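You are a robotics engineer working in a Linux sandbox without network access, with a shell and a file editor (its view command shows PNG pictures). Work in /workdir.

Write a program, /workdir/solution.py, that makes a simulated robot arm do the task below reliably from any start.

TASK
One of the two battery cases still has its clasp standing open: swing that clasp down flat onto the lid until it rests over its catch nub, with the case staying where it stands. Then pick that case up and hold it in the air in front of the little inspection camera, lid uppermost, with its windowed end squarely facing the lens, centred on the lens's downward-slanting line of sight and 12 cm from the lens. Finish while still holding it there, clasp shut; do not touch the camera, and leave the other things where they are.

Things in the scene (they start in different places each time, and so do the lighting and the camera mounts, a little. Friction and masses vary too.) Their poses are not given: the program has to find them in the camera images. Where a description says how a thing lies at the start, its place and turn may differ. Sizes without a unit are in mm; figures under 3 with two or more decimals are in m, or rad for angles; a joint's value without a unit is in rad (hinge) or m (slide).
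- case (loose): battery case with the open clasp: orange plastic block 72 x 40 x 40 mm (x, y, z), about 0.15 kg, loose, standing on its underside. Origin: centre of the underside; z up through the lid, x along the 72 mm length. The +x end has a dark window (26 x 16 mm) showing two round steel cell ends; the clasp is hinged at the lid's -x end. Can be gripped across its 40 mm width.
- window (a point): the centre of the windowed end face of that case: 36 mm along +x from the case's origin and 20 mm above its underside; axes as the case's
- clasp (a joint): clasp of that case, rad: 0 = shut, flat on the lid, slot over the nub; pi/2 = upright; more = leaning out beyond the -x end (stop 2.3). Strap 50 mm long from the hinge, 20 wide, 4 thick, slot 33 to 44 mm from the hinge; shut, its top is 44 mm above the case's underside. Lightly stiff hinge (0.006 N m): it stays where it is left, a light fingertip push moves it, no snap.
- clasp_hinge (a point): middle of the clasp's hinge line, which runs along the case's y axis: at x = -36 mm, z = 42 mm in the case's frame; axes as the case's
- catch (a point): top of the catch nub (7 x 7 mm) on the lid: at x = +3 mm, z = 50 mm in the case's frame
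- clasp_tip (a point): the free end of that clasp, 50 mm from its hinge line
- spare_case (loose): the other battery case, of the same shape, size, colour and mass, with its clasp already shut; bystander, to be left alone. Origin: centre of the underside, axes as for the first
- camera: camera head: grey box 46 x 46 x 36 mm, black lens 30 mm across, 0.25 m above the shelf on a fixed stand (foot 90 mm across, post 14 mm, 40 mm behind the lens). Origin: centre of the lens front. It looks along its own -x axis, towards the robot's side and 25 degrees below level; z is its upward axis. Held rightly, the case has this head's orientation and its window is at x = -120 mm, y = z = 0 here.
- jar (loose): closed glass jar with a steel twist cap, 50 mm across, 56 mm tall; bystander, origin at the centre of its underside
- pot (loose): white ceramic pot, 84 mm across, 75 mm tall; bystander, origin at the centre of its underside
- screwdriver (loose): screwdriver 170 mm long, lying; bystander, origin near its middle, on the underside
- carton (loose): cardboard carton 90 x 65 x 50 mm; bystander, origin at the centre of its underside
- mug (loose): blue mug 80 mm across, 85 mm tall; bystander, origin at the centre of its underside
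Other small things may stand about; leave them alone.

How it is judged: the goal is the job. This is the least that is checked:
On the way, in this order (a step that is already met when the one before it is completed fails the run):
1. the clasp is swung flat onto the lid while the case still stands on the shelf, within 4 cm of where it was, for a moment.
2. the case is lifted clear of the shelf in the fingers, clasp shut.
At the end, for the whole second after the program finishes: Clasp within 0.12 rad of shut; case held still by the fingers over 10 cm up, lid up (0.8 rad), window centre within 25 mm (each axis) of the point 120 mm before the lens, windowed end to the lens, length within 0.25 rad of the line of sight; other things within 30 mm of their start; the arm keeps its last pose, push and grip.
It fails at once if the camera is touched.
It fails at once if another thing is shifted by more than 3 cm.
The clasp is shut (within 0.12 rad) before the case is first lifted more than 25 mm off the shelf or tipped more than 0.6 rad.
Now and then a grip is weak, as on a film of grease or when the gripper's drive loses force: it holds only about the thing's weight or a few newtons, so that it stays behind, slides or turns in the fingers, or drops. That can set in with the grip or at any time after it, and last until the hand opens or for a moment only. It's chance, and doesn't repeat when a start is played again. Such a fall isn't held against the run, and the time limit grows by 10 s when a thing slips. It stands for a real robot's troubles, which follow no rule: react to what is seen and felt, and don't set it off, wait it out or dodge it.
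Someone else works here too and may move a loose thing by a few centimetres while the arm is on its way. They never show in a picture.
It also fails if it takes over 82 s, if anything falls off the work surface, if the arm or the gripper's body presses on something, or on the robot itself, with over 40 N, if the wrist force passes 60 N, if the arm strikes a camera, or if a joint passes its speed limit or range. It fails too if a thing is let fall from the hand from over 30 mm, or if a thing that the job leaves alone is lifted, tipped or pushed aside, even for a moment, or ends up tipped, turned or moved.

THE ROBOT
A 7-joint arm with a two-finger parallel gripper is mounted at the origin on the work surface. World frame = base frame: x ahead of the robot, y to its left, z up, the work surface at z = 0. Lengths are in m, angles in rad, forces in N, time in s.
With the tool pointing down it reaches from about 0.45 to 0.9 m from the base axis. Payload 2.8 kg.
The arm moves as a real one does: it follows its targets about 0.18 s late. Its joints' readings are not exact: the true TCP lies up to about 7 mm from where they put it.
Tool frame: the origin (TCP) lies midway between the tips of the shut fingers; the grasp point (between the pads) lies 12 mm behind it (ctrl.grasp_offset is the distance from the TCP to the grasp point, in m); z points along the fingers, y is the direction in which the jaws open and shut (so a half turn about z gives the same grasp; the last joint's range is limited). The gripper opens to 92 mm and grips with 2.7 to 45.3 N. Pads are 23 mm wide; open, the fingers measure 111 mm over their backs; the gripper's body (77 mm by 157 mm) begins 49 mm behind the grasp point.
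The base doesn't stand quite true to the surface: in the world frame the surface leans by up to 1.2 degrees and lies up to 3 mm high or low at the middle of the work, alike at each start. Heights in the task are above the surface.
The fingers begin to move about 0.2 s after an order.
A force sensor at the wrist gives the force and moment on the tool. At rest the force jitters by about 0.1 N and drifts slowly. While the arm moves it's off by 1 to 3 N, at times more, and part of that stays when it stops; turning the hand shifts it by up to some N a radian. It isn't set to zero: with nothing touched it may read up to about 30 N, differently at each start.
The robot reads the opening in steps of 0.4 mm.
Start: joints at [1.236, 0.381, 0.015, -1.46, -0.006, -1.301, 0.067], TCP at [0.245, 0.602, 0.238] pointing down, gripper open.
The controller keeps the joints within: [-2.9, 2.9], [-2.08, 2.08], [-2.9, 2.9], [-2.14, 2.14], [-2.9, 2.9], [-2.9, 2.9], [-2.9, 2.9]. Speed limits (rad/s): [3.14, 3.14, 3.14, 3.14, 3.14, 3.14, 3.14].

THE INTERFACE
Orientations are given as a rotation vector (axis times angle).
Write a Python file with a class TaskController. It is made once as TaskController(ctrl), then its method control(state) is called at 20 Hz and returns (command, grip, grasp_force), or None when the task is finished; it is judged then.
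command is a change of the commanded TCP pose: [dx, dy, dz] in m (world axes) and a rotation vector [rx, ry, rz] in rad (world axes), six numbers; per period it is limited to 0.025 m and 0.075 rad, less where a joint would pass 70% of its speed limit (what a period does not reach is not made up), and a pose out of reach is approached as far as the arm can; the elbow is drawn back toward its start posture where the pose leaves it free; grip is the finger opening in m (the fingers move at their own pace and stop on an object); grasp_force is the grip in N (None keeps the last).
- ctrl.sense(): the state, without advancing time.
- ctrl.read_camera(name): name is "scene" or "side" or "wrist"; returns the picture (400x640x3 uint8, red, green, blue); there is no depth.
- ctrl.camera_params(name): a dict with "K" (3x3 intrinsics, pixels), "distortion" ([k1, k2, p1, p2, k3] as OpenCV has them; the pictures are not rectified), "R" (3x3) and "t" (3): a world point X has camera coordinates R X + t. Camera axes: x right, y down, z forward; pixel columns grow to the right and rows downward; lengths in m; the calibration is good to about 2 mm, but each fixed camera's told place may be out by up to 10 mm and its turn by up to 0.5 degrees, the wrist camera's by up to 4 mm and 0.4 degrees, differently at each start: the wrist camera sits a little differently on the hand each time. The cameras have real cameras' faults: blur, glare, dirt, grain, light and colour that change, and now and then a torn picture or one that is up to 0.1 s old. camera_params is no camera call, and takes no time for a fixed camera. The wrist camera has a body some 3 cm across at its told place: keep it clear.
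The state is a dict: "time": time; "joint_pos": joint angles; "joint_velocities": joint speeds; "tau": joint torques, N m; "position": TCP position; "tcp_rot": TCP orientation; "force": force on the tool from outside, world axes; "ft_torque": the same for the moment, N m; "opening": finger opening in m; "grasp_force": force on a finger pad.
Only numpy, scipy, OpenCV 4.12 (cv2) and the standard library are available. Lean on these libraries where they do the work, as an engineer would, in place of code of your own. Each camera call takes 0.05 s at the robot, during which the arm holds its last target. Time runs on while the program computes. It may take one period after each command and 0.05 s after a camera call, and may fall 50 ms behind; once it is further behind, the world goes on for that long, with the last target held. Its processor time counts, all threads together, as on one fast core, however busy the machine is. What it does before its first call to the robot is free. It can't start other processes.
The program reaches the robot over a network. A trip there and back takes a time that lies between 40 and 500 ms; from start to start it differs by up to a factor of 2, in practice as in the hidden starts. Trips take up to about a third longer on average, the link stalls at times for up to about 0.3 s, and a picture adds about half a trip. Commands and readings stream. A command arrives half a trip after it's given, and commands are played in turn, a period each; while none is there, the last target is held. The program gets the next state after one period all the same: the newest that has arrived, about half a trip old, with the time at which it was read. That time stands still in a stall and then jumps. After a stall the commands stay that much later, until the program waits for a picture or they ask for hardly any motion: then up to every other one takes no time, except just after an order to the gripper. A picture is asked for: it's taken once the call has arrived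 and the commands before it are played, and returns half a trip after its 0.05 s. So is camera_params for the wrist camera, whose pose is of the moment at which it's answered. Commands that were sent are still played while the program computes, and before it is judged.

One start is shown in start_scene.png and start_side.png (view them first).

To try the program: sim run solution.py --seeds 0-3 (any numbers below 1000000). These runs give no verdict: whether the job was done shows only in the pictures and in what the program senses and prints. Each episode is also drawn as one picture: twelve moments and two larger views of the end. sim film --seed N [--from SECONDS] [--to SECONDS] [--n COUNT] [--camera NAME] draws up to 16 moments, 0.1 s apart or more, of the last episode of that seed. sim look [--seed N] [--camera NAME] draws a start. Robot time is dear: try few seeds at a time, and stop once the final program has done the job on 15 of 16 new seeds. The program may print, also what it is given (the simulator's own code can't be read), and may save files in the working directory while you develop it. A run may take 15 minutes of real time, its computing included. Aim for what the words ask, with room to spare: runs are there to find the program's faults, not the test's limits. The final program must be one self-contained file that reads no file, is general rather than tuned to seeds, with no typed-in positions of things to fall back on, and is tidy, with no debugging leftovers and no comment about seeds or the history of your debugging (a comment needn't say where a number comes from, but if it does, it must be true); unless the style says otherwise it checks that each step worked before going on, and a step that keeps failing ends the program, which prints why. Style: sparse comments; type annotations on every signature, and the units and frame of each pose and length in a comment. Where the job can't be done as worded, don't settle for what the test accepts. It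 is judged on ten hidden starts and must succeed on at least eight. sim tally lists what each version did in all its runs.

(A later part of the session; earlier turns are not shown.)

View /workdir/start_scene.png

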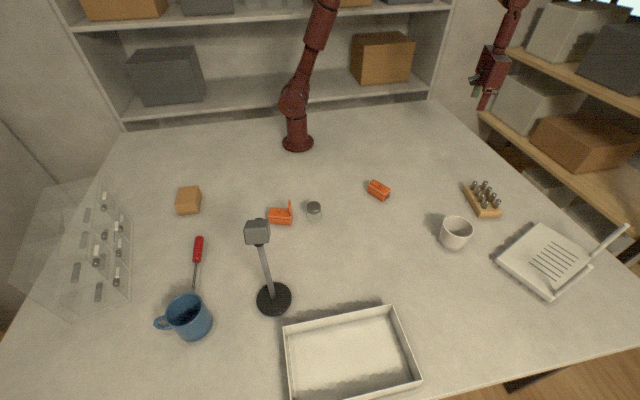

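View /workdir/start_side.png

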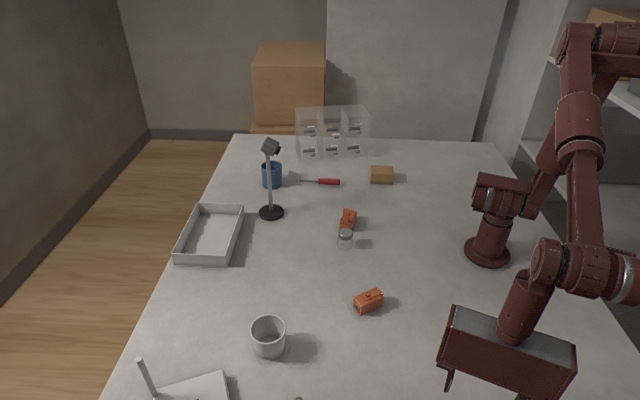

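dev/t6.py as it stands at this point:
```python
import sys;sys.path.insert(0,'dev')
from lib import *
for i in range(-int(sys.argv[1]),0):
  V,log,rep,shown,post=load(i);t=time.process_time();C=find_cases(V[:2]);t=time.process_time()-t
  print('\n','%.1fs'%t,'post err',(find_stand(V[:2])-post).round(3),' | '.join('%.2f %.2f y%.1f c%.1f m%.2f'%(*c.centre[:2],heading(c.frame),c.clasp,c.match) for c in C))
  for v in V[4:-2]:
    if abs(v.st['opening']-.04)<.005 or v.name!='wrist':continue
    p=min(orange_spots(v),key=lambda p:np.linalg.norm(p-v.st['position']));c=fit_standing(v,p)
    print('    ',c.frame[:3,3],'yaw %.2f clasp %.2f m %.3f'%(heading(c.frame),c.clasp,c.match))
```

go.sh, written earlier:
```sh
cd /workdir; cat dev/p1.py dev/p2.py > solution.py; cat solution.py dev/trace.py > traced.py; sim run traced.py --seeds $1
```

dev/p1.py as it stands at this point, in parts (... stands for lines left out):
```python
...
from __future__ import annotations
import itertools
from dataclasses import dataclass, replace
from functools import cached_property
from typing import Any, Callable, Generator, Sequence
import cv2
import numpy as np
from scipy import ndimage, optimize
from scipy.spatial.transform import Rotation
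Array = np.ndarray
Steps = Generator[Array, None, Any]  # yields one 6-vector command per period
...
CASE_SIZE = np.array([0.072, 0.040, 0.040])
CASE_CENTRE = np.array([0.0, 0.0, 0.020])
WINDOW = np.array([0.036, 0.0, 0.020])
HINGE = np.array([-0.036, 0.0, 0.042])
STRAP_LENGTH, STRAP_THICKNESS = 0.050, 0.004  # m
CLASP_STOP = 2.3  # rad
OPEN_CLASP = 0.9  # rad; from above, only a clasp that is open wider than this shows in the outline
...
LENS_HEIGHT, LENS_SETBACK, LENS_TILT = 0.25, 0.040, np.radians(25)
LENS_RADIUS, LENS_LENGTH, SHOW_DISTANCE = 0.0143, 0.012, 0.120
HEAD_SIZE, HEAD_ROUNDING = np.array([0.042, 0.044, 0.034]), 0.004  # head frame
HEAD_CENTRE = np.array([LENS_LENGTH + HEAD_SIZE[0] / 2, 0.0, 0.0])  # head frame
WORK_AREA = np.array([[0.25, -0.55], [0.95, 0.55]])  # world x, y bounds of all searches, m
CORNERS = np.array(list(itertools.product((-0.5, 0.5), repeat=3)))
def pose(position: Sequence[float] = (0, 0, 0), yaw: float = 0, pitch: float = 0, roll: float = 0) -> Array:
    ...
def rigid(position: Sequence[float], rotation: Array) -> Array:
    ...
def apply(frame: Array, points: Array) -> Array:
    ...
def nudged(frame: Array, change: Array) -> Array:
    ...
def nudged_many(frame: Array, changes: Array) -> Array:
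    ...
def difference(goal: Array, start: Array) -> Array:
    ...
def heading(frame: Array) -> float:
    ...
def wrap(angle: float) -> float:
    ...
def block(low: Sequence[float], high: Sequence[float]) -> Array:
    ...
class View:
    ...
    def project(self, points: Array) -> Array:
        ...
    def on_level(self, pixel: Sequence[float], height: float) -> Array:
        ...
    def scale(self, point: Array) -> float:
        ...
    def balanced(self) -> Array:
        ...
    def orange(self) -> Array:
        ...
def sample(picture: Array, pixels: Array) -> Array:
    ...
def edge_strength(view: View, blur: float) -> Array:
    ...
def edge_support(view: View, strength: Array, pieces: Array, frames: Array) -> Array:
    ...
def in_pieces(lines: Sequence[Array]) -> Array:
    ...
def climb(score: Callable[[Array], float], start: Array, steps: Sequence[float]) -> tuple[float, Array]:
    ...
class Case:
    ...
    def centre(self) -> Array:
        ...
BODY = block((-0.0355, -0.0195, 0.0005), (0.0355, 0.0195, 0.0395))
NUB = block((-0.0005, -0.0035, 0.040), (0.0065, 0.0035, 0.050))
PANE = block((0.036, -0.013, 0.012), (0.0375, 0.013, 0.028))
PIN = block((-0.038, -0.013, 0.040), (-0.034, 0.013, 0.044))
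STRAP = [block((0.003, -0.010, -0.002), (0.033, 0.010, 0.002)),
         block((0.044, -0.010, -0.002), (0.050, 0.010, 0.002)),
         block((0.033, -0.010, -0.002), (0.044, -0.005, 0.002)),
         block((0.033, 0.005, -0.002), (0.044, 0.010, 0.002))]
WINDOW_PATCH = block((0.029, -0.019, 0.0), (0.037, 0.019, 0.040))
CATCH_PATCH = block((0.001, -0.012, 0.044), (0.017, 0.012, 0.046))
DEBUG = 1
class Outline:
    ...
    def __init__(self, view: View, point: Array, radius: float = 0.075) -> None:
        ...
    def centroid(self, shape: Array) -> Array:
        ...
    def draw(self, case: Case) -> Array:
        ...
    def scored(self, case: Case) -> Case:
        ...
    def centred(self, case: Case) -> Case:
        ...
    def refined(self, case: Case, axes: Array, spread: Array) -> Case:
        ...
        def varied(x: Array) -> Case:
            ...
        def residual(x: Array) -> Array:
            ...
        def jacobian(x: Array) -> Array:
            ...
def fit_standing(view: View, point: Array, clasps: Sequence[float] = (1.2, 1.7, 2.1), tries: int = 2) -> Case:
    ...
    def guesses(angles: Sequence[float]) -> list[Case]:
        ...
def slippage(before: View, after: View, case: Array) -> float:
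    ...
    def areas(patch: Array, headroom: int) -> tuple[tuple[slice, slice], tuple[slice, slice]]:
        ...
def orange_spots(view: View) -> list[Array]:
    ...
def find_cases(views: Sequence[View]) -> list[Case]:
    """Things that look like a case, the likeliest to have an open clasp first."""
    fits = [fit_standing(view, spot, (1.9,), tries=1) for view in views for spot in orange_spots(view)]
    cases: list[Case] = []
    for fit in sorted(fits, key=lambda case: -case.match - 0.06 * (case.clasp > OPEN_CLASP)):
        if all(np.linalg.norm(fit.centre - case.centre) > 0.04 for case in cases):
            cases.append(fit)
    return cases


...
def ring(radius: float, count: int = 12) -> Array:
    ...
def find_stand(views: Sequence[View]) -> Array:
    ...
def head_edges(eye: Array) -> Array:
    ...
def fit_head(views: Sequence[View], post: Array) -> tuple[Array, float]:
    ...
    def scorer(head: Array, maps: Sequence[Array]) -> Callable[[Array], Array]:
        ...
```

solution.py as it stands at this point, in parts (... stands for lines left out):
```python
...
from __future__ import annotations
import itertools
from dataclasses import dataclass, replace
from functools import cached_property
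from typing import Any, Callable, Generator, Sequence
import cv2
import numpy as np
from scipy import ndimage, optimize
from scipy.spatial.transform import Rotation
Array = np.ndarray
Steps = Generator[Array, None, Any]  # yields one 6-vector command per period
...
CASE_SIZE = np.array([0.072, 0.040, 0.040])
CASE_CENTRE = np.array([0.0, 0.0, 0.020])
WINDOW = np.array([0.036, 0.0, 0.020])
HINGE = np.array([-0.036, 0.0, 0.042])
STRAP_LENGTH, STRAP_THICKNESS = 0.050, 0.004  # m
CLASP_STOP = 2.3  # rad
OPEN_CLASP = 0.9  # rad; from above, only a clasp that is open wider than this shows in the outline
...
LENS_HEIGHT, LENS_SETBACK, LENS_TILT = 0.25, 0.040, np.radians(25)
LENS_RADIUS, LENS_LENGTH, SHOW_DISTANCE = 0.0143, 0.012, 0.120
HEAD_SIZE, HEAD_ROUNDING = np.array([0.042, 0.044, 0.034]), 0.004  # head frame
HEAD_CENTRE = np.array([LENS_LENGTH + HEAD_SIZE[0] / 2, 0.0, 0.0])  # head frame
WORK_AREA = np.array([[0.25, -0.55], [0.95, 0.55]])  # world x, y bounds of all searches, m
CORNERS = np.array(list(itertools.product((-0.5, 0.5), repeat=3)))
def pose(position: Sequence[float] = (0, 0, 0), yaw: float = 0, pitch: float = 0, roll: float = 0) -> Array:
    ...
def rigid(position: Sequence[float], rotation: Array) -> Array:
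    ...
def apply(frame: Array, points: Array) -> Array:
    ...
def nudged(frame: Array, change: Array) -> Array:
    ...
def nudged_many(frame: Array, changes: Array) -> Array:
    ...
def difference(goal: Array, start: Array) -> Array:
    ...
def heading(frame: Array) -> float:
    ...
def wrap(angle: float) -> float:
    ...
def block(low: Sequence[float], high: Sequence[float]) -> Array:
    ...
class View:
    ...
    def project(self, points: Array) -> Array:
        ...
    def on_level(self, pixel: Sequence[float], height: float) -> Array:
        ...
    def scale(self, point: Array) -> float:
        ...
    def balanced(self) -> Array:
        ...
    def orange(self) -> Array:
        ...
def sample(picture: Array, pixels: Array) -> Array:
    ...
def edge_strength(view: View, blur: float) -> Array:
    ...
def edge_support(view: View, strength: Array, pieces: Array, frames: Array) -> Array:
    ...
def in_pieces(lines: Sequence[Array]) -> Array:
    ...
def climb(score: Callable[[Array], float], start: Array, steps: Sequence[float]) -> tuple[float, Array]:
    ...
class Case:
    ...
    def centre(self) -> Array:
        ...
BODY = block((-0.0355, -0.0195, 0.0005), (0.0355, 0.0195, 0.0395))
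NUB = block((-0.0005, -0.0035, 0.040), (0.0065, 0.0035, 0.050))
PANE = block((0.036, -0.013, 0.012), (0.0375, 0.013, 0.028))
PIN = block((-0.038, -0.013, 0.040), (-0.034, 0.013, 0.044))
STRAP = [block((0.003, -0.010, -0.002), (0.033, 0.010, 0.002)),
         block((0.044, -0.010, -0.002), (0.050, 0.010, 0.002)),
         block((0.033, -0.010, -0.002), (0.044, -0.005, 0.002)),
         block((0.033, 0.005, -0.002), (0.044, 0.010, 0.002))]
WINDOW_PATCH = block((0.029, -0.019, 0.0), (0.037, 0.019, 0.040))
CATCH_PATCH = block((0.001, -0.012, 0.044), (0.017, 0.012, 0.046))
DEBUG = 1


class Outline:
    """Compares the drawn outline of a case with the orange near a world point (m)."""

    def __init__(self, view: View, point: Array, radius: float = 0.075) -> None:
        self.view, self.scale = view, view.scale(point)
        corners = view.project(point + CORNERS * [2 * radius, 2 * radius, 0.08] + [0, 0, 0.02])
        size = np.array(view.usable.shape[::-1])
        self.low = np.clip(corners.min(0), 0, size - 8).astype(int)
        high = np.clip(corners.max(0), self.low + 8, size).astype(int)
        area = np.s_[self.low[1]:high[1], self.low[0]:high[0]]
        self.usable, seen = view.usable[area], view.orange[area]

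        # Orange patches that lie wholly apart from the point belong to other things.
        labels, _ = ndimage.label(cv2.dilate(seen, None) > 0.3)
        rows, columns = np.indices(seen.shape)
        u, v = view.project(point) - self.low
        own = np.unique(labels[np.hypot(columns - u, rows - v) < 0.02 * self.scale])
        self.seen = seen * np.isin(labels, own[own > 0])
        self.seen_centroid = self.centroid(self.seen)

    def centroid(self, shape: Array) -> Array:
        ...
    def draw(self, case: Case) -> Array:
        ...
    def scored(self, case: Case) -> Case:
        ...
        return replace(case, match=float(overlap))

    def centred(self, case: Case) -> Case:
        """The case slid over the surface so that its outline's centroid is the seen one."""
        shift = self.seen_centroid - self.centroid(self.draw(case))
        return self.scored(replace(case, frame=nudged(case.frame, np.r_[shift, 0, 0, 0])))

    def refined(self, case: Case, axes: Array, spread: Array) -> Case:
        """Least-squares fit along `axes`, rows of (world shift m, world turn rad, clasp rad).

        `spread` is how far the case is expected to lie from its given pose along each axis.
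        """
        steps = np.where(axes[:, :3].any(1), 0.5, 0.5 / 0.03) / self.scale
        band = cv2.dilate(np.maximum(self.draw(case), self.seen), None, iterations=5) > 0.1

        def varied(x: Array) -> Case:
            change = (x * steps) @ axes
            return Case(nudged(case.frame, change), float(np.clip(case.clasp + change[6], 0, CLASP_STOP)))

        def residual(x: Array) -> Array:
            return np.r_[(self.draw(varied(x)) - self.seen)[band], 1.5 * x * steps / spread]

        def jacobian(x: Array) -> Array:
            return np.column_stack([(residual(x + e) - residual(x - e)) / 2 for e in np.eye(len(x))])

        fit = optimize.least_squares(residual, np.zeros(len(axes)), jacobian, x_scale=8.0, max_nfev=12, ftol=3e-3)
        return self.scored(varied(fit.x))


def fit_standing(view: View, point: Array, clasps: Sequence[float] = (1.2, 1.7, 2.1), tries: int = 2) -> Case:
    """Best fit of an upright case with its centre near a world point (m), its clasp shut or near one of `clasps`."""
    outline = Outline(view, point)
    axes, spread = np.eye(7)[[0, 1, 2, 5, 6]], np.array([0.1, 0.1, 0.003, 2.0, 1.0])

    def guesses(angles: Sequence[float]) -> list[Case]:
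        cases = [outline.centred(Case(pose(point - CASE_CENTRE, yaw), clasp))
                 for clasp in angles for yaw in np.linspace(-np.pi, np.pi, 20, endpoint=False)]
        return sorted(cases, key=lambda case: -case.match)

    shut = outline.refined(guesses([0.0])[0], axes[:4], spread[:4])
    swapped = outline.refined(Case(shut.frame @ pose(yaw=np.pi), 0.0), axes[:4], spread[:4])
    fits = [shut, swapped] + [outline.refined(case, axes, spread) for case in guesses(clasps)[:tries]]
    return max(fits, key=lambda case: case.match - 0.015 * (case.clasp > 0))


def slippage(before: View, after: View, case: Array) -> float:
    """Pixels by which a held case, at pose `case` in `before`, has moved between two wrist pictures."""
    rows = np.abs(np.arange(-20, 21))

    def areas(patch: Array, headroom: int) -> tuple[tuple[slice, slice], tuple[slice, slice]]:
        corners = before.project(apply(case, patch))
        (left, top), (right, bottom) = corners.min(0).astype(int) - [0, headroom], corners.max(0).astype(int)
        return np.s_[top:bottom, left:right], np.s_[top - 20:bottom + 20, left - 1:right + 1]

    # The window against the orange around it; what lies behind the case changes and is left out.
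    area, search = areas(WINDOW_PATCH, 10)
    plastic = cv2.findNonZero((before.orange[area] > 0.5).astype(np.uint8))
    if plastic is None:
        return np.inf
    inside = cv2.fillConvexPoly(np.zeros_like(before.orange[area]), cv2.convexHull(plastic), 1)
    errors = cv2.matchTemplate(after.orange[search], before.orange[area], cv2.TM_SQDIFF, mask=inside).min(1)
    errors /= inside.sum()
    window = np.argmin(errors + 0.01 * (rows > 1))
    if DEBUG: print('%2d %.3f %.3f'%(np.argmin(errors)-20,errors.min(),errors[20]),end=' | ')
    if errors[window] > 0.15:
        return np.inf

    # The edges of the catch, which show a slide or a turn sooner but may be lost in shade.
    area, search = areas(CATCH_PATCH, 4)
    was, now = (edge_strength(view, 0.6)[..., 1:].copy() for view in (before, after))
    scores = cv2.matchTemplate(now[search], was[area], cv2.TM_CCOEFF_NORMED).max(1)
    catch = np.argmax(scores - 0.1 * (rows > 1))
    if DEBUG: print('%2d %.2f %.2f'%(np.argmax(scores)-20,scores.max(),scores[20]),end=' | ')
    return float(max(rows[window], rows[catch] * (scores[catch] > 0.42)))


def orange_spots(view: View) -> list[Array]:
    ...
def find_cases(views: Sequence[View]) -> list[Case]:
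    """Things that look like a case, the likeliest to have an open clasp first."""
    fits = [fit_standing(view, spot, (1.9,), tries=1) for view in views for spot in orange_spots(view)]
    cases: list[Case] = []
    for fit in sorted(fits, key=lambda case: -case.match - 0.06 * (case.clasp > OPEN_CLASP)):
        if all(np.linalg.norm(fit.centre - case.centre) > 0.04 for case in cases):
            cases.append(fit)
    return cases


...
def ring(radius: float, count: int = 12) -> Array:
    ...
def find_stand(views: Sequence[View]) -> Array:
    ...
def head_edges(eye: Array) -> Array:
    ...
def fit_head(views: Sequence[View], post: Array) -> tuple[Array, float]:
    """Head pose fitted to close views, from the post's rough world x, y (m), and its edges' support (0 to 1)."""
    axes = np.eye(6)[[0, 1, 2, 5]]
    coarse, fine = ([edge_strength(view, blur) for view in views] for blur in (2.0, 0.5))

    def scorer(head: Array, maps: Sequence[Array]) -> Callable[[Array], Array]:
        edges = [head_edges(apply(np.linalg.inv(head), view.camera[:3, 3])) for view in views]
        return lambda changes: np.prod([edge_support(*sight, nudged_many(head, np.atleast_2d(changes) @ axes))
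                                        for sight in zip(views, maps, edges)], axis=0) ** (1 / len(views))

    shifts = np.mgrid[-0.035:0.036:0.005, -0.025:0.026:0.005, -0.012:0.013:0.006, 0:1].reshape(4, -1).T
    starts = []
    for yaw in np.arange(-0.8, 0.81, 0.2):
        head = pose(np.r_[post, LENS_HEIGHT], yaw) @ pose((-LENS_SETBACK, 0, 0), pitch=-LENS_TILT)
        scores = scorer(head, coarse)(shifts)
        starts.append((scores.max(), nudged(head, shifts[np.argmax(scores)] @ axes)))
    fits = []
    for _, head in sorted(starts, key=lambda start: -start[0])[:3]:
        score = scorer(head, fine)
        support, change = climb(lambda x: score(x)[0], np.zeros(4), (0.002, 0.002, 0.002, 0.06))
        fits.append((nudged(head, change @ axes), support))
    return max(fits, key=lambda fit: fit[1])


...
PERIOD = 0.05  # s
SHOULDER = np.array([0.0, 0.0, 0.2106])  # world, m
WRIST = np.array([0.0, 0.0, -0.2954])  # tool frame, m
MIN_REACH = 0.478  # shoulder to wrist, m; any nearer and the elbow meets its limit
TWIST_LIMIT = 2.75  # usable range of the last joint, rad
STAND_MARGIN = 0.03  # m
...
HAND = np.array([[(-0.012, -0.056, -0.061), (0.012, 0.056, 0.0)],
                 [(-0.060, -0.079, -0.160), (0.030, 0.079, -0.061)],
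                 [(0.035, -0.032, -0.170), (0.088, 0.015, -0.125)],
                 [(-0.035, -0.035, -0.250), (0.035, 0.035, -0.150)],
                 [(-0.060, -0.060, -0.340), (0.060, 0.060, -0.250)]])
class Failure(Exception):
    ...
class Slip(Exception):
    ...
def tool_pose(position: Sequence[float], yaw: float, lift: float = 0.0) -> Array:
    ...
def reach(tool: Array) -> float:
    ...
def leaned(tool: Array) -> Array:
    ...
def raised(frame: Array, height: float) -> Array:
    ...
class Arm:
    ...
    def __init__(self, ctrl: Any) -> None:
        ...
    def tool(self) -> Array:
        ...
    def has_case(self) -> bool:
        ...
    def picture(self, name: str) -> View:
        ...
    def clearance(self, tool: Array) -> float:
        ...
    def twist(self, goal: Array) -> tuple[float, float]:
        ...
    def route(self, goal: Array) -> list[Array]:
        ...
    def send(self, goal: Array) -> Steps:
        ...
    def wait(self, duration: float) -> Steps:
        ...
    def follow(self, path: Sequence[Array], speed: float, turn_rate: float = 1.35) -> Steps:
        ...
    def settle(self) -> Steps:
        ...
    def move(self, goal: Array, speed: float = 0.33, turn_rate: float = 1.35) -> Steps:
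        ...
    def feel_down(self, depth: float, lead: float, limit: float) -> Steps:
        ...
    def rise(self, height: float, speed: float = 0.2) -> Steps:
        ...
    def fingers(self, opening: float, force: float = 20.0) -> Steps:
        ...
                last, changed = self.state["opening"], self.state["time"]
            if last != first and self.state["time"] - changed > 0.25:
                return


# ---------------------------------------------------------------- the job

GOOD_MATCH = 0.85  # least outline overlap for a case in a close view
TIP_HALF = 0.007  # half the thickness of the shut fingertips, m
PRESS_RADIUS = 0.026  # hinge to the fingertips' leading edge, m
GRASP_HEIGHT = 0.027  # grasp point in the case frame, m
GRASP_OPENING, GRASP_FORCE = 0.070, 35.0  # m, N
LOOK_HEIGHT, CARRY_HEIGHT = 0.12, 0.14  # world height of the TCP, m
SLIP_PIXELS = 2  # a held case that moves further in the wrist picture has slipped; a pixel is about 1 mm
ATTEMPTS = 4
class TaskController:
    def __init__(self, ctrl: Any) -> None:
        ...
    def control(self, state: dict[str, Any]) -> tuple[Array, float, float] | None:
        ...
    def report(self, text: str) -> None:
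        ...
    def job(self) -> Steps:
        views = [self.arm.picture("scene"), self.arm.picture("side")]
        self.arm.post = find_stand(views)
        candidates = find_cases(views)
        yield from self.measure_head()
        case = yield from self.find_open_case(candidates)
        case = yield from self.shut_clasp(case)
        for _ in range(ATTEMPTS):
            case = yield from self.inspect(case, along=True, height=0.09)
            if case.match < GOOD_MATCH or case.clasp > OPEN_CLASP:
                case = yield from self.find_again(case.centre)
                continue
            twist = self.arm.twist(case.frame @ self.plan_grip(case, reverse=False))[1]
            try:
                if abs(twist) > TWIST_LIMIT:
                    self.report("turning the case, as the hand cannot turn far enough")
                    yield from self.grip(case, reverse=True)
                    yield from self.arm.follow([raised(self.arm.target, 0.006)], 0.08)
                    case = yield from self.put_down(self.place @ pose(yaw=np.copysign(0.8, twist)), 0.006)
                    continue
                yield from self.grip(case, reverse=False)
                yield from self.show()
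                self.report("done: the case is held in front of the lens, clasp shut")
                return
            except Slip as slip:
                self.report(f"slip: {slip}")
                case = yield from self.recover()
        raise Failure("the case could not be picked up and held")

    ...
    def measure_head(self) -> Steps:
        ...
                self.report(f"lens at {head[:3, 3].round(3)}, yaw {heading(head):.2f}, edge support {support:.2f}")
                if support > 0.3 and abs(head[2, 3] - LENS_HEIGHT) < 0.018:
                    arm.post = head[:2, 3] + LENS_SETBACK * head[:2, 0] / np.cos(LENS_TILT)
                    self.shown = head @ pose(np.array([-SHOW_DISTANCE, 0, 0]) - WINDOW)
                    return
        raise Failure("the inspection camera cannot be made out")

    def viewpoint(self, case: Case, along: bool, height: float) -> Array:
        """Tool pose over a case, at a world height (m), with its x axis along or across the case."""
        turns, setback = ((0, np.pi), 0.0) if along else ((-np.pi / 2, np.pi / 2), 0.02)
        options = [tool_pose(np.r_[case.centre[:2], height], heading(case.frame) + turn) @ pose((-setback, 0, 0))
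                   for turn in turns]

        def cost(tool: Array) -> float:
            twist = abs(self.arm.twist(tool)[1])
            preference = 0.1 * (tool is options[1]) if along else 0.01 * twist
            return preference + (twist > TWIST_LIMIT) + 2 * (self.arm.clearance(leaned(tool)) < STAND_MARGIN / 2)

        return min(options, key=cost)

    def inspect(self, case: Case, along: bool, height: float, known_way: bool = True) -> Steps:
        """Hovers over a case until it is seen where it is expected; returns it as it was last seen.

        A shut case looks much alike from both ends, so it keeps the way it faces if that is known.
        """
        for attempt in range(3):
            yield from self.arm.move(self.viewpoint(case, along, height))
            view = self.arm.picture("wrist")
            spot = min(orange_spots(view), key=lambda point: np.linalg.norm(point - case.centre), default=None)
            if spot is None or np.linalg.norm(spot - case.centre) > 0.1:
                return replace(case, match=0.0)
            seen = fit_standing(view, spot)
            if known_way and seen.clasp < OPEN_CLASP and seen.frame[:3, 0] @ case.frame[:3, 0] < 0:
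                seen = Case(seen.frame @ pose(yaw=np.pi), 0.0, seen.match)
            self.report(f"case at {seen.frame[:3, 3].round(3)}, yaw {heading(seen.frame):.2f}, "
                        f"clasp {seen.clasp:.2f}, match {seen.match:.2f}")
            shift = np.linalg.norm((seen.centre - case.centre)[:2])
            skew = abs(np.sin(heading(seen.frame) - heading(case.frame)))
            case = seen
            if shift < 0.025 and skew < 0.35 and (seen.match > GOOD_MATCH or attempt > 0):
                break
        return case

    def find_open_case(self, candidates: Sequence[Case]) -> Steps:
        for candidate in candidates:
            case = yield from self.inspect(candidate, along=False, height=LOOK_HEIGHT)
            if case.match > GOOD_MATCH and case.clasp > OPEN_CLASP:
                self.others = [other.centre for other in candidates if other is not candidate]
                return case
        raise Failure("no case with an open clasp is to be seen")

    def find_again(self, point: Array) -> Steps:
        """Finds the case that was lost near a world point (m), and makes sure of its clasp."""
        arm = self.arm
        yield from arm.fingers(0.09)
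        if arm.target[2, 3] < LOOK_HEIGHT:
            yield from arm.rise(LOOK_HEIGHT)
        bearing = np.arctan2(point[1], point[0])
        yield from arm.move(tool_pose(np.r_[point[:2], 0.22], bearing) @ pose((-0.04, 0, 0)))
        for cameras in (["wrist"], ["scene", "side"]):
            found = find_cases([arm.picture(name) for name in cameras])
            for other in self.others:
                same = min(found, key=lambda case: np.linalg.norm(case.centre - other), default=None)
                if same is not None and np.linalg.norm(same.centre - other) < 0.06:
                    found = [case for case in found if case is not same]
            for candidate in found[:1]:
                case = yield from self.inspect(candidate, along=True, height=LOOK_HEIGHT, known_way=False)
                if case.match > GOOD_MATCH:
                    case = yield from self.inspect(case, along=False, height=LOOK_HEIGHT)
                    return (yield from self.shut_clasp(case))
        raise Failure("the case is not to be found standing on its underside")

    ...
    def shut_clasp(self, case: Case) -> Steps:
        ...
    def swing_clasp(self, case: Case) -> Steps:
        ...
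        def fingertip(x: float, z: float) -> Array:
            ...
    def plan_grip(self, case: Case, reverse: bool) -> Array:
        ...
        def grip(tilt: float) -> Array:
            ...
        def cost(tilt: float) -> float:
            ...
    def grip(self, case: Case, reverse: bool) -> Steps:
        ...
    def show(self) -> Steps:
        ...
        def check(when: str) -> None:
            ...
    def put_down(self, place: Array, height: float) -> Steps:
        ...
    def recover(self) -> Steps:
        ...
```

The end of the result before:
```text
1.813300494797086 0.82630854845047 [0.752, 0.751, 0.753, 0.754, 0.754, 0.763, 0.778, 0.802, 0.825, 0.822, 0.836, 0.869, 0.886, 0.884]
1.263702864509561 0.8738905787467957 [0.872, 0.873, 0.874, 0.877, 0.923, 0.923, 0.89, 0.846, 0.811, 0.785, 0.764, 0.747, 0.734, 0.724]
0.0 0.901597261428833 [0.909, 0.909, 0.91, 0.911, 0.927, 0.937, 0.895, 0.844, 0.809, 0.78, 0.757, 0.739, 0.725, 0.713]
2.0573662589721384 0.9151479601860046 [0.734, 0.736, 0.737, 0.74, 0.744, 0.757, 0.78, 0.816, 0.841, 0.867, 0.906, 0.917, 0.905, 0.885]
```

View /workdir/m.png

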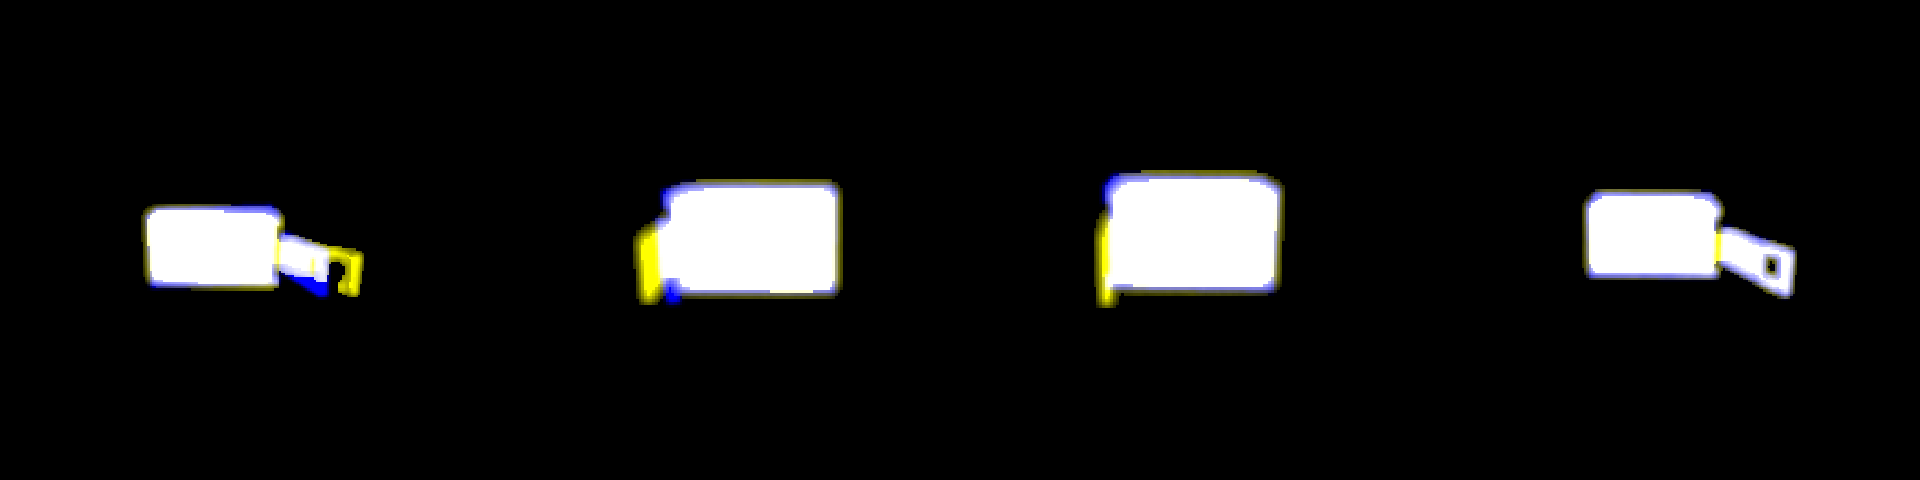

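```bash
cd /workdir; python3 - <<'E'
s=open('dev/p1.py').read()
a=s.index('def fit_standing');b=s.index('def slippage')
s=s[:a]+'''def fit_standing(view: View, point: Array) -> Case:
    """Best fit of an upright case, open or shut, with its centre near a world point (m)."""
    outline = Outline(view, point)
    guesses = [outline.centred(Case(pose(point - CASE_CENTRE, yaw), clasp))
               for clasp in (0.0, 1.9) for yaw in np.linspace(-np.pi, np.pi, 20, endpoint=False)]
    rough = outline.refined(max(guesses, key=lambda case: case.match))
    both_ways = (rough.frame, rough.frame @ pose(yaw=np.pi))
    opened = [outline.scored(Case(frame, clasp)) for frame in both_ways for clasp in np.arange(1.0, CLASP_STOP, 0.08)]
    starts = [Case(frame, 0.0) for frame in both_ways] + [max(opened, key=lambda case: case.match)]
    return max(map(outline.refined, starts), key=lambda case: case.match - 0.015 * (case.clasp > 0))


'''+s[b:]
s=s.replace("fit_standing(view, spot, (1.9,), tries=1)","fit_standing(view, spot)")
a=s.index('    def refined');b=s.index('        band =')
s=s[:a]+'''    def refined(self, case: Case) -> Case:
        """Least-squares fit of the case's place and heading, and of its clasp unless that is shut."""
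        free = 5 if case.clasp > 0 else 4
        axes = np.eye(7)[[0, 1, 2, 5, 6]][:free]  # of world shift (m), world turn (rad) and clasp (rad)
        spread = np.array([0.1, 0.1, 0.003, 2.0, 1.0])[:free]  # how far each may lie from the guess
        steps = np.array([0.5, 0.5, 0.5, 15, 15])[:free] / self.scale  # about half a pixel each
'''+s[b:]
s=s.replace('''            return np.column_stack([(residual(x + e) - residual(x - e)) / 2 for e in np.eye(len(x))])

        fit = optimize.least_squares(residual, np.zeros(len(axes)), jacobian, x_scale=8.0, max_nfev=12, ftol=3e-3)''','''            return np.column_stack([(residual(x + step) - residual(x - step)) / 2 for step in np.eye(free)])

        fit = optimize.least_squares(residual, np.zeros(free), jacobian, x_scale=8.0, max_nfev=10, ftol=5e-3)''')
s=s.replace("np.mgrid[-0.035:0.036:0.005,","np.mgrid[-0.03:0.051:0.005,")
s=s.replace('''    def __init__(self, view: View, point: Array, radius: float = 0.075) -> None:''','''    def __init__(self, view: View, point: Array) -> None:''').replace("[2 * radius, 2 * radius, 0.08]","[0.15, 0.15, 0.08]")
open('dev/p1.py','w').write(s)

s=open('dev/p2.py').read()
a=s.index('    def viewpoint');b=s.index('    def find_again')
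s=s[:a]+'''    def viewpoint(self, case: Case, along: bool, height: float, sidestep: float) -> Array:
        """Tool pose over a case at a world height (m), its x axis along or across the case.

        Across, it lies towards the windowed end, from where an open clasp stands out best. `sidestep` (m) shifts it.
        """
        options = []
        for turn in (0, np.pi) if along else (-np.pi / 2, np.pi / 2):
            for ahead in (0.0, -0.03, 0.03) if along else (0.06, 0.03, 0.0):
                position = np.r_[apply(case.frame, np.array([ahead, 0, 0]))[:2], height]
                tool = tool_pose(position, heading(case.frame) + turn) @ pose((-0.01 - sidestep, sidestep, 0))
                twist = abs(self.arm.twist(tool)[1])
                liking = 0.1 * turn + abs(ahead) if along else 0.01 * twist - ahead
                cramped = max(0.0, 1 - self.arm.clearance(leaned(tool)) / STAND_MARGIN)
                options.append((liking + (twist > TWIST_LIMIT) + 2 * cramped, tool))
        return min(options, key=lambda option: option[0])[1]

    def inspect(self, case: Case, along: bool, height: float, known_way: bool = True) -> Steps:
        """Hovers over a case until it is seen well and where it is expected; returns it as it was last seen.

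        A shut case looks much alike from both ends, so it keeps the way it faces if that is known.
        """
        sidestep = 0.0
        for _ in range(3):
            yield from self.arm.move(self.viewpoint(case, along, height, sidestep))
            view = self.arm.picture("wrist")
            spot = min(orange_spots(view), key=lambda point: np.linalg.norm(point - case.centre), default=None)
            if spot is None or np.linalg.norm(spot - case.centre) > 0.1:
                seen = replace(case, match=0.0)
            else:
                seen = fit_standing(view, spot)
            if known_way and seen.clasp < OPEN_CLASP and seen.frame[:3, 0] @ case.frame[:3, 0] < 0:
                seen = Case(seen.frame @ pose(yaw=np.pi), 0.0, seen.match)
            self.report(f"case at {seen.frame[:3, 3].round(3)}, yaw {heading(seen.frame):.2f}, "
                        f"clasp {seen.clasp:.2f}, match {seen.match:.2f}")
            expected = np.linalg.norm(seen.centre - case.centre) < 0.035 and seen.frame[:3, 0] @ case.frame[:3, 0] > 0.9
            if seen.match > CLEAR_MATCH and expected or seen.match < CLEAR_MATCH and sidestep > 0:
                break
            if seen.match < CLEAR_MATCH:
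                sidestep = 0.025  # out from behind glare or dirt
            if seen.match > FAIR_MATCH:
                case = seen
        return seen

    def find_open_case(self, candidates: list[Case]) -> Steps:
        for searched in (False, True):
            if searched:
                middle = WORK_AREA.mean(0) * [0.8, 1]
                yield from self.arm.move(tool_pose(np.r_[middle, 0.33], 0.0))
                candidates = find_cases([self.arm.picture("wrist")])
            for candidate in candidates[:2]:
                case = yield from self.inspect(candidate, along=False, height=LOOK_HEIGHT)
                if case.match > FAIR_MATCH and case.clasp < OPEN_CLASP:
                    other_way = Case(case.frame @ pose(yaw=np.pi), 0.0)
                    case = yield from self.inspect(other_way, along=False, height=LOOK_HEIGHT)
                if case.match > FAIR_MATCH and case.clasp > OPEN_CLASP:
                    self.others = [other.centre for other in candidates if other is not candidate]
                    return case
        raise Failure("no case with an open clasp is to be seen")

'''+s[b:]
s=s.replace("GOOD_MATCH = 0.85  # least outline overlap for a case in a close view","CLEAR_MATCH, FAIR_MATCH = 0.87, 0.81  # outline overlap in a close view: beyond doubt, and the least for a case")
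s=s.replace("GOOD_MATCH","FAIR_MATCH")
open('dev/p2.py','w').write(s)
E
cat dev/p1.py dev/p2.py > solution.py; OMP_NUM_THREADS=1 python3 dev/t6.py 11
```

```text

 1.7s post err [-0.019  0.006] 0.43 0.18 y-2.2 c0.0 m0.85 | 0.46 -0.14 y-0.4 c0.0 m0.85 | 0.33 -0.12 y-2.8 c0.0 m0.76
     [ 0.4321  0.1796 -0.0017] yaw -2.20 clasp 2.12 m 0.916
     [0.4358 0.1992 0.    ] yaw -2.18 clasp 0.00 m 0.936

 1.9s post err [-0.006 -0.011] 0.59 0.30 y2.4 c2.3 m0.87 | 0.52 -0.23 y0.3 c0.0 m0.89 | 0.35 -0.15 y-2.3 c1.1 m0.78 | 0.30 0.20 y-0.3 c0.0 m0.64
     [ 0.5892  0.3009 -0.0021] yaw 2.36 clasp 2.15 m 0.916
     [0.5902 0.3034 0.0001] yaw 2.33 clasp 0.00 m 0.914

 2.0s post err [-0.035  0.012] 0.46 -0.14 y3.1 c2.2 m0.91 | 0.49 0.22 y0.3 c0.0 m0.87 | 0.33 -0.12 y-2.8 c0.0 m0.78 | 0.38 -0.33 y-2.5 c1.8 m0.67 | 0.71 -0.36 y1.6 c0.0 m0.48
     [ 0.4747 -0.1298 -0.0045] yaw 3.12 clasp 2.00 m 0.922
     [ 0.4752 -0.1308 -0.0017] yaw 3.12 clasp 0.00 m 0.930
     [ 0.4737 -0.1314  0.0002] yaw -2.37 clasp 0.00 m 0.942

 1.6s post err [ 0.01  -0.008] 0.46 0.34 y1.0 c1.6 m0.85 | 0.50 -0.21 y-0.3 c0.0 m0.87 | 0.34 -0.15 y1.9 c0.7 m0.78
     [ 0.4381  0.3444 -0.0029] yaw 0.97 clasp 1.50 m 0.930
     [ 0.4422  0.3411 -0.0045] yaw 0.96 clasp 0.00 m 0.935

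 1.4s post err [-0.017  0.003] 0.54 -0.05 y2.5 c2.0 m0.89 | 0.46 0.20 y-0.2 c0.0 m0.89 | 0.34 -0.14 y-2.3 c1.1 m0.78
     [ 0.5374 -0.0495 -0.0021] yaw 2.48 clasp 1.97 m 0.923
     [ 0.5406 -0.0519  0.0011] yaw 2.47 clasp 0.00 m 0.939

 1.0s post err [-0.005 -0.019] 0.47 0.16 y-1.6 c2.3 m0.89 | 0.41 -0.21 y2.8 c0.0 m0.87
     [0.4792 0.1901 0.0028] yaw -1.55 clasp 1.45 m 0.935
     [0.4794 0.1893 0.0005] yaw -1.56 clasp 1.47 m 0.936
     [ 0.4195 -0.1821  0.0016] yaw -0.32 clasp 0.00 m 0.936
     [ 0.4191 -0.1817  0.0017] yaw -0.32 clasp 0.00 m 0.943

 1.0s post err [-0.001  0.006] 0.46 0.28 y2.4 c2.3 m0.87 | 0.42 -0.22 y-0.5 c0.0 m0.87
     [ 0.4417  0.2696 -0.0047] yaw 2.37 clasp 2.05 m 0.915
     [ 0.4435  0.2708 -0.0079] yaw 2.35 clasp 0.00 m 0.941
     [ 0.4434  0.2713 -0.0059] yaw 2.35 clasp 0.00 m 0.939
     [ 0.4422  0.2686 -0.001 ] yaw 2.37 clasp 0.00 m 0.923
     [ 0.4431  0.2715 -0.0091] yaw 2.36 clasp 0.00 m 0.934
     [ 0.4433  0.2714 -0.0085] yaw 2.36 clasp 0.00 m 0.921

 1.5s post err [ 0.002 -0.007] 0.48 -0.23 y1.1 c1.5 m0.88 | 0.50 0.20 y0.4 c0.0 m0.89 | 0.36 -0.14 y1.9 c0.8 m0.77
     [ 0.4819 -0.2299  0.0066] yaw 1.16 clasp 1.51 m 0.937
     [ 0.4804 -0.2279  0.0043] yaw 1.16 clasp 0.00 m 0.936
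     [ 0.4816 -0.227   0.0057] yaw 1.15 clasp 0.00 m 0.935
     [ 0.4834 -0.2265  0.0071] yaw 1.16 clasp 0.00 m 0.937

 1.4s post err [-0.02   0.005] 0.55 -0.15 y0.9 c1.7 m0.89 | 0.43 0.23 y0.4 c0.0 m0.89 | 0.32 -0.13 y-2.8 c0.0 m0.77
     [ 0.5418 -0.1743  0.0032] yaw 0.88 clasp 1.68 m 0.925
     [ 0.5418 -0.1743  0.0029] yaw 0.88 clasp 1.68 m 0.932
     [ 0.5464 -0.1732  0.0059] yaw 0.88 clasp 0.00 m 0.933

 1.7s post err [ 0.002 -0.   ] 0.45 0.25 y1.6 c1.9 m0.81 | 0.51 -0.15 y-0.2 c0.0 m0.86 | 0.33 -0.13 y-2.8 c0.0 m0.77 | 0.68 0.04 y1.1 c0.0 m0.66
     [ 0.4969 -0.1392  0.0011] yaw -0.24 clasp 0.00 m 0.932
     [ 0.434   0.2489 -0.0041] yaw 1.55 clasp 1.94 m 0.923
     [ 0.4364  0.2491 -0.002 ] yaw 1.55 clasp 0.00 m 0.937

 1.2s post err [-0.007 -0.002] 0.46 0.14 y2.3 c2.1 m0.83 | 0.44 -0.11 y0.3 c0.0 m0.85
     [ 0.4543  0.1503 -0.0074] yaw 2.32 clasp 2.22 m 0.886
     [ 0.4475 -0.1136  0.0026] yaw -2.74 clasp 0.00 m 0.935
```

```bash
cd /workdir; python3 - <<'E'
s=open('dev/p1.py').read()
s=s.replace("-case.match - 0.06 * (case.clasp > OPEN_CLASP))","-case.match - 0.1 * (case.clasp > OPEN_CLASP and case.match > 0.8))")
open('dev/p1.py','w').write(s)
s=open('dev/p2.py').read()
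s=s.replace("candidates[:2]","candidates[:3]")
open('dev/p2.py','w').write(s)
E
bash go.sh 8,9,12,15-19
```

```text
seed 8: ran (40.53 s, 1.07 s of it while the program computed)
  peaks (forces smoothed over 0.04 s; joint_speed as a share of its limit): {'wrist_N': 12.39, 'joint_speed': 0.41}; upsets: ['case was moved 16 mm at 8.5 s']
  printed:
      6.9 s  lens at [0.65 0.12 0.25], yaw 0.16, edge support 0.47
    /workdir/data/r_2190524_893.pkl
      9.4 s  case at [ 0.478  0.191 -0.005], yaw -1.54, clasp 1.50, match 0.92
     19.8 s  strap stands 3.4 mm above the lid: shut
     24.0 s  case at [0.48 0.19 0.  ], yaw -1.55, clasp 0.00, match 0.94
     0 0.002 0.002 |  0 0.97 0.97 |  31.8 s  as it left the shelf
     0 0.010 0.010 |  0 0.89 0.89 |  33.9 s  as it was lifted
     0 0.008 0.008 |  0 0.70 0.70 |  37.1 s  on the way to the lens
     0 0.008 0.008 |  0 0.70 0.70 |  38.0 s  in front of the lens
     38.1 s  done: the case is held in front of the lens, clasp shut
seed 9: stopped at 82.00 s: out of time (82.0 s, 1.38 s of it while the program computed)
  peaks (forces smoothed over 0.04 s; joint_speed as a share of its limit): {'wrist_N': 15.94, 'joint_speed': 0.43}; upsets: ['case was moved 22 mm at 8.2 s']
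  printed:
      6.4 s  lens at [0.618 0.052 0.252], yaw 0.19, edge support 0.48
    /workdir/data/r_2190524_575.pkl
      9.3 s  case at [ 0.442  0.269 -0.007], yaw 2.36, clasp 2.08, match 0.92
     19.3 s  strap stands 4.5 mm above the lid: shut
     23.3 s  case at [ 0.444  0.271 -0.007], yaw 2.36, clasp 0.00, match 0.95
     0 0.008 0.008 |  0 0.99 0.99 |  31.1 s  as it left the shelf
     4 0.023 0.064 |  0 0.96 0.96 |  33.1 s  slip: the case moved in the fingers as it was lifted
     42.2 s  case at [ 0.447  0.273 -0.007], yaw 2.36, clasp 0.00, match 0.95
     0 0.011 0.011 |  0 0.99 0.99 |  49.5 s  as it left the shelf
     5 0.022 0.126 |  0 0.95 0.95 |  51.5 s  slip: the case moved in the fingers as it was lifted
     60.6 s  case at [ 0.449  0.275 -0.006], yaw 2.37, clasp 0.00, match 0.95
     0 0.005 0.005 |  0 0.99 0.99 |  68.0 s  as it left the shelf
     2 0.015 0.044 |  0 0.95 0.95 |  69.9 s  as it was lifted
    -6 0.022 0.041 |  1 0.52 0.52 |  73.7 s  slip: the case moved in the fingers on the way to the lens
seed 12: ran (37.68 s, 1.09 s of it while the program computed)
  peaks (forces smoothed over 0.04 s; joint_speed as a share of its limit): {'wrist_N': 9.6, 'joint_speed': 0.51}
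  printed:
      5.3 s  lens at [0.573 0.22  0.25 ], yaw -0.17, edge support 0.56
    /workdir/data/r_2190517_121.pkl
     10.3 s  case at [ 0.481 -0.229  0.003], yaw 1.15, clasp 1.53, match 0.93
     19.6 s  strap stands 4.4 mm above the lid: shut
     23.2 s  case at [ 0.48  -0.228  0.005], yaw 1.15, clasp 0.00, match 0.94
     0 0.001 0.001 |  0 0.95 0.95 |  29.5 s  as it left the shelf
     0 0.005 0.005 |  0 0.89 0.89 |  31.3 s  as it was lifted
     1 0.023 0.028 |  0 0.61 0.61 |  35.1 s  on the way to the lens
     1 0.026 0.029 |  0 0.61 0.61 |  35.7 s  in front of the lens
     35.7 s  done: the case is held in front of the lens, clasp shut
seed 15: ran (35.9 s, 1.05 s of it while the program computed)
  peaks (forces smoothed over 0.04 s; joint_speed as a share of its limit): {'wrist_N': 13.07, 'joint_speed': 0.51}
  printed:
      5.5 s  lens at [0.708 0.099 0.248], yaw -0.26, edge support 0.48
    /workdir/data/r_2190513_464.pkl
      8.4 s  case at [ 0.456  0.149 -0.006], yaw 2.31, clasp 2.19, match 0.90
     17.9 s  strap stands 4.5 mm above the lid: shut
     21.3 s  case at [0.455 0.148 0.001], yaw 2.29, clasp 0.00, match 0.94
     0 0.007 0.007 |  0 0.98 0.98 |  27.5 s  as it left the shelf
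    -1 0.008 0.013 |  0 0.92 0.92 |  29.2 s  as it was lifted
    -2 0.011 0.031 |  0 0.55 0.55 |  33.1 s  on the way to the lens
    -2 0.010 0.032 |  0 0.55 0.55 |  33.8 s  in front of the lens
     33.8 s  done: the case is held in front of the lens, clasp shut
seed 16: ran (50.63 s, 1.49 s of it while the program computed)
  peaks (forces smoothed over 0.04 s; joint_speed as a share of its limit): {'wrist_N': 12.01, 'joint_speed': 0.52}; upsets: ['case was moved 20 mm at 5.4 s']
  printed:
      6.2 s  lens at [ 0.612 -0.028  0.253], yaw -0.08, edge support 0.48
    /workdir/data/r_2190992_515.pkl
     12.2 s  case at [ 0.526  0.114 -0.001], yaw 0.22, clasp 0.00, match 0.93
     16.1 s  case at [0.525 0.12  0.   ], yaw -2.92, clasp 0.00, match 0.95
     19.4 s  case at [ 0.499 -0.137  0.   ], yaw -0.48, clasp 1.95, match 0.93
     22.0 s  case at [ 0.497 -0.137  0.   ], yaw -0.49, clasp 1.95, match 0.91
     32.0 s  strap stands 3.4 mm above the lid: shut
     35.8 s  case at [ 0.497 -0.133  0.004], yaw -0.48, clasp 0.00, match 0.95
     0 0.003 0.003 |  0 0.98 0.98 |  44.1 s  as it left the shelf
     0 0.004 0.004 |  0 0.98 0.98 |  46.0 s  as it was lifted
     0 0.008 0.008 | -1 0.80 0.80 |  47.9 s  on the way to the lens
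     0 0.008 0.008 | -1 0.85 0.84 |  48.5 s  in front of the lens
     48.6 s  done: the case is held in front of the lens, clasp shut
seed 17: ran (37.38 s, 1.29 s of it while the program computed)
  peaks (forces smoothed over 0.04 s; joint_speed as a share of its limit): {'wrist_N': 10.84, 'joint_speed': 0.44}
  printed:
      6.5 s  lens at [ 0.72  -0.048  0.253], yaw -0.08, edge support 0.49
    /workdir/data/r_2191008_600.pkl
      9.2 s  case at [0.494 0.246 0.   ], yaw -1.21, clasp 2.18, match 0.91
     19.7 s  strap stands 3.4 mm above the lid: shut
     23.8 s  case at [0.493 0.243 0.003], yaw -1.20, clasp 0.00, match 0.93
     0 0.004 0.004 |  0 0.96 0.96 |  30.1 s  as it left the shelf
     0 0.013 0.013 |  0 0.92 0.92 |  31.9 s  as it was lifted
     0 0.028 0.028 |  0 0.70 0.70 |  34.9 s  on the way to the lens
     0 0.025 0.025 |  0 0.70 0.70 |  35.4 s  in front of the lens
     35.5 s  done: the case is held in front of the lens, clasp shut
seed 18: stopped at 82.00 s: out of time (82.0 s, 1.68 s of it while the program computed)
  peaks (forces smoothed over 0.04 s; joint_speed as a share of its limit): {'wrist_N': 8.6, 'joint_speed': 0.42}; upsets: ['case was moved 35 mm at 8.1 s']
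  printed:
      6.2 s  lens at [ 0.594 -0.046  0.254], yaw -0.23, edge support 0.50
    /workdir/data/r_2191023_334.pkl
     10.5 s  case at [ 0.516  0.284 -0.003], yaw 1.46, clasp 2.06, match 0.92
     20.8 s  strap stands 4.5 mm above the lid: shut
     24.4 s  case at [ 0.52   0.283 -0.001], yaw 1.46, clasp 0.00, match 0.94
     0 0.038 0.038 |  0 0.96 0.96 |  30.6 s  as it left the shelf
    20 0.304 0.373 |  32.4 s  slip: the case moved in the fingers as it was lifted
     40.3 s  case at [ 0.522  0.284 -0.   ], yaw 1.47, clasp 0.00, match 0.94
     0 0.057 0.057 |  0 0.96 0.96 |  46.5 s  as it left the shelf
    20 0.243 0.324 |  48.2 s  slip: the case moved in the fingers as it was lifted
     56.0 s  case at [ 0.524  0.284 -0.   ], yaw 1.47, clasp 0.00, match 0.94
     0 0.094 0.094 |  0 0.94 0.94 |  62.2 s  as it left the shelf
    20 0.254 0.339 |  64.0 s  slip: the case moved in the fingers as it was lifted
     72.4 s  case at [0.525 0.284 0.   ], yaw 1.48, clasp 0.00, match 0.94
     0 0.059 0.059 |  0 0.96 0.96 |  78.6 s  as it left the shelf
    20 0.241 0.329 |  80.3 s  slip: the case moved in the fingers as it was lifted
seed 19: ran (40.09 s, 1.16 s of it while the program computed)
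  peaks (forces smoothed over 0.04 s; joint_speed as a share of its limit): {'wrist_N': 11.25, 'joint_speed': 0.41}
  printed:
      6.5 s  lens at [0.567 0.166 0.248], yaw -0.24, edge support 0.57
    /workdir/data/r_2191448_062.pkl
      9.0 s  case at [ 0.45   0.224 -0.007], yaw -0.46, clasp 1.86, match 0.93
     10.6 s  case at [ 0.451  0.225 -0.005], yaw -0.46, clasp 1.86, match 0.93
     21.4 s  strap stands 3.5 mm above the lid: shut
     25.5 s  case at [ 0.453  0.226 -0.001], yaw -0.45, clasp 0.00, match 0.95
     0 0.028 0.028 |  0 0.95 0.95 |  33.0 s  as it left the shelf
     0 0.031 0.031 |  0 0.90 0.90 |  35.0 s  as it was lifted
     0 0.019 0.019 |  0 0.82 0.82 |  37.0 s  on the way to the lens
     0 0.019 0.019 |  0 0.81 0.81 |  37.7 s  in front of the lens
     37.8 s  done: the case is held in front of the lens, clasp shut
seed 8 drawn, picture: /workdir/pics/film_24_8.png
seed 9 drawn, picture: /workdir/pics/film_24_9.png
seed 12 drawn, picture: /workdir/pics/film_24_12.png
seed 15 drawn, picture: /workdir/pics/film_24_15.png
seed 16 drawn, picture: /workdir/pics/film_24_16.png
seed 17 drawn, picture: /workdir/pics/film_24_17.png
seed 18 drawn, picture: /workdir/pics/film_24_18.png
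seed 19 drawn, picture: /workdir/pics/film_24_19.png
8 run
```

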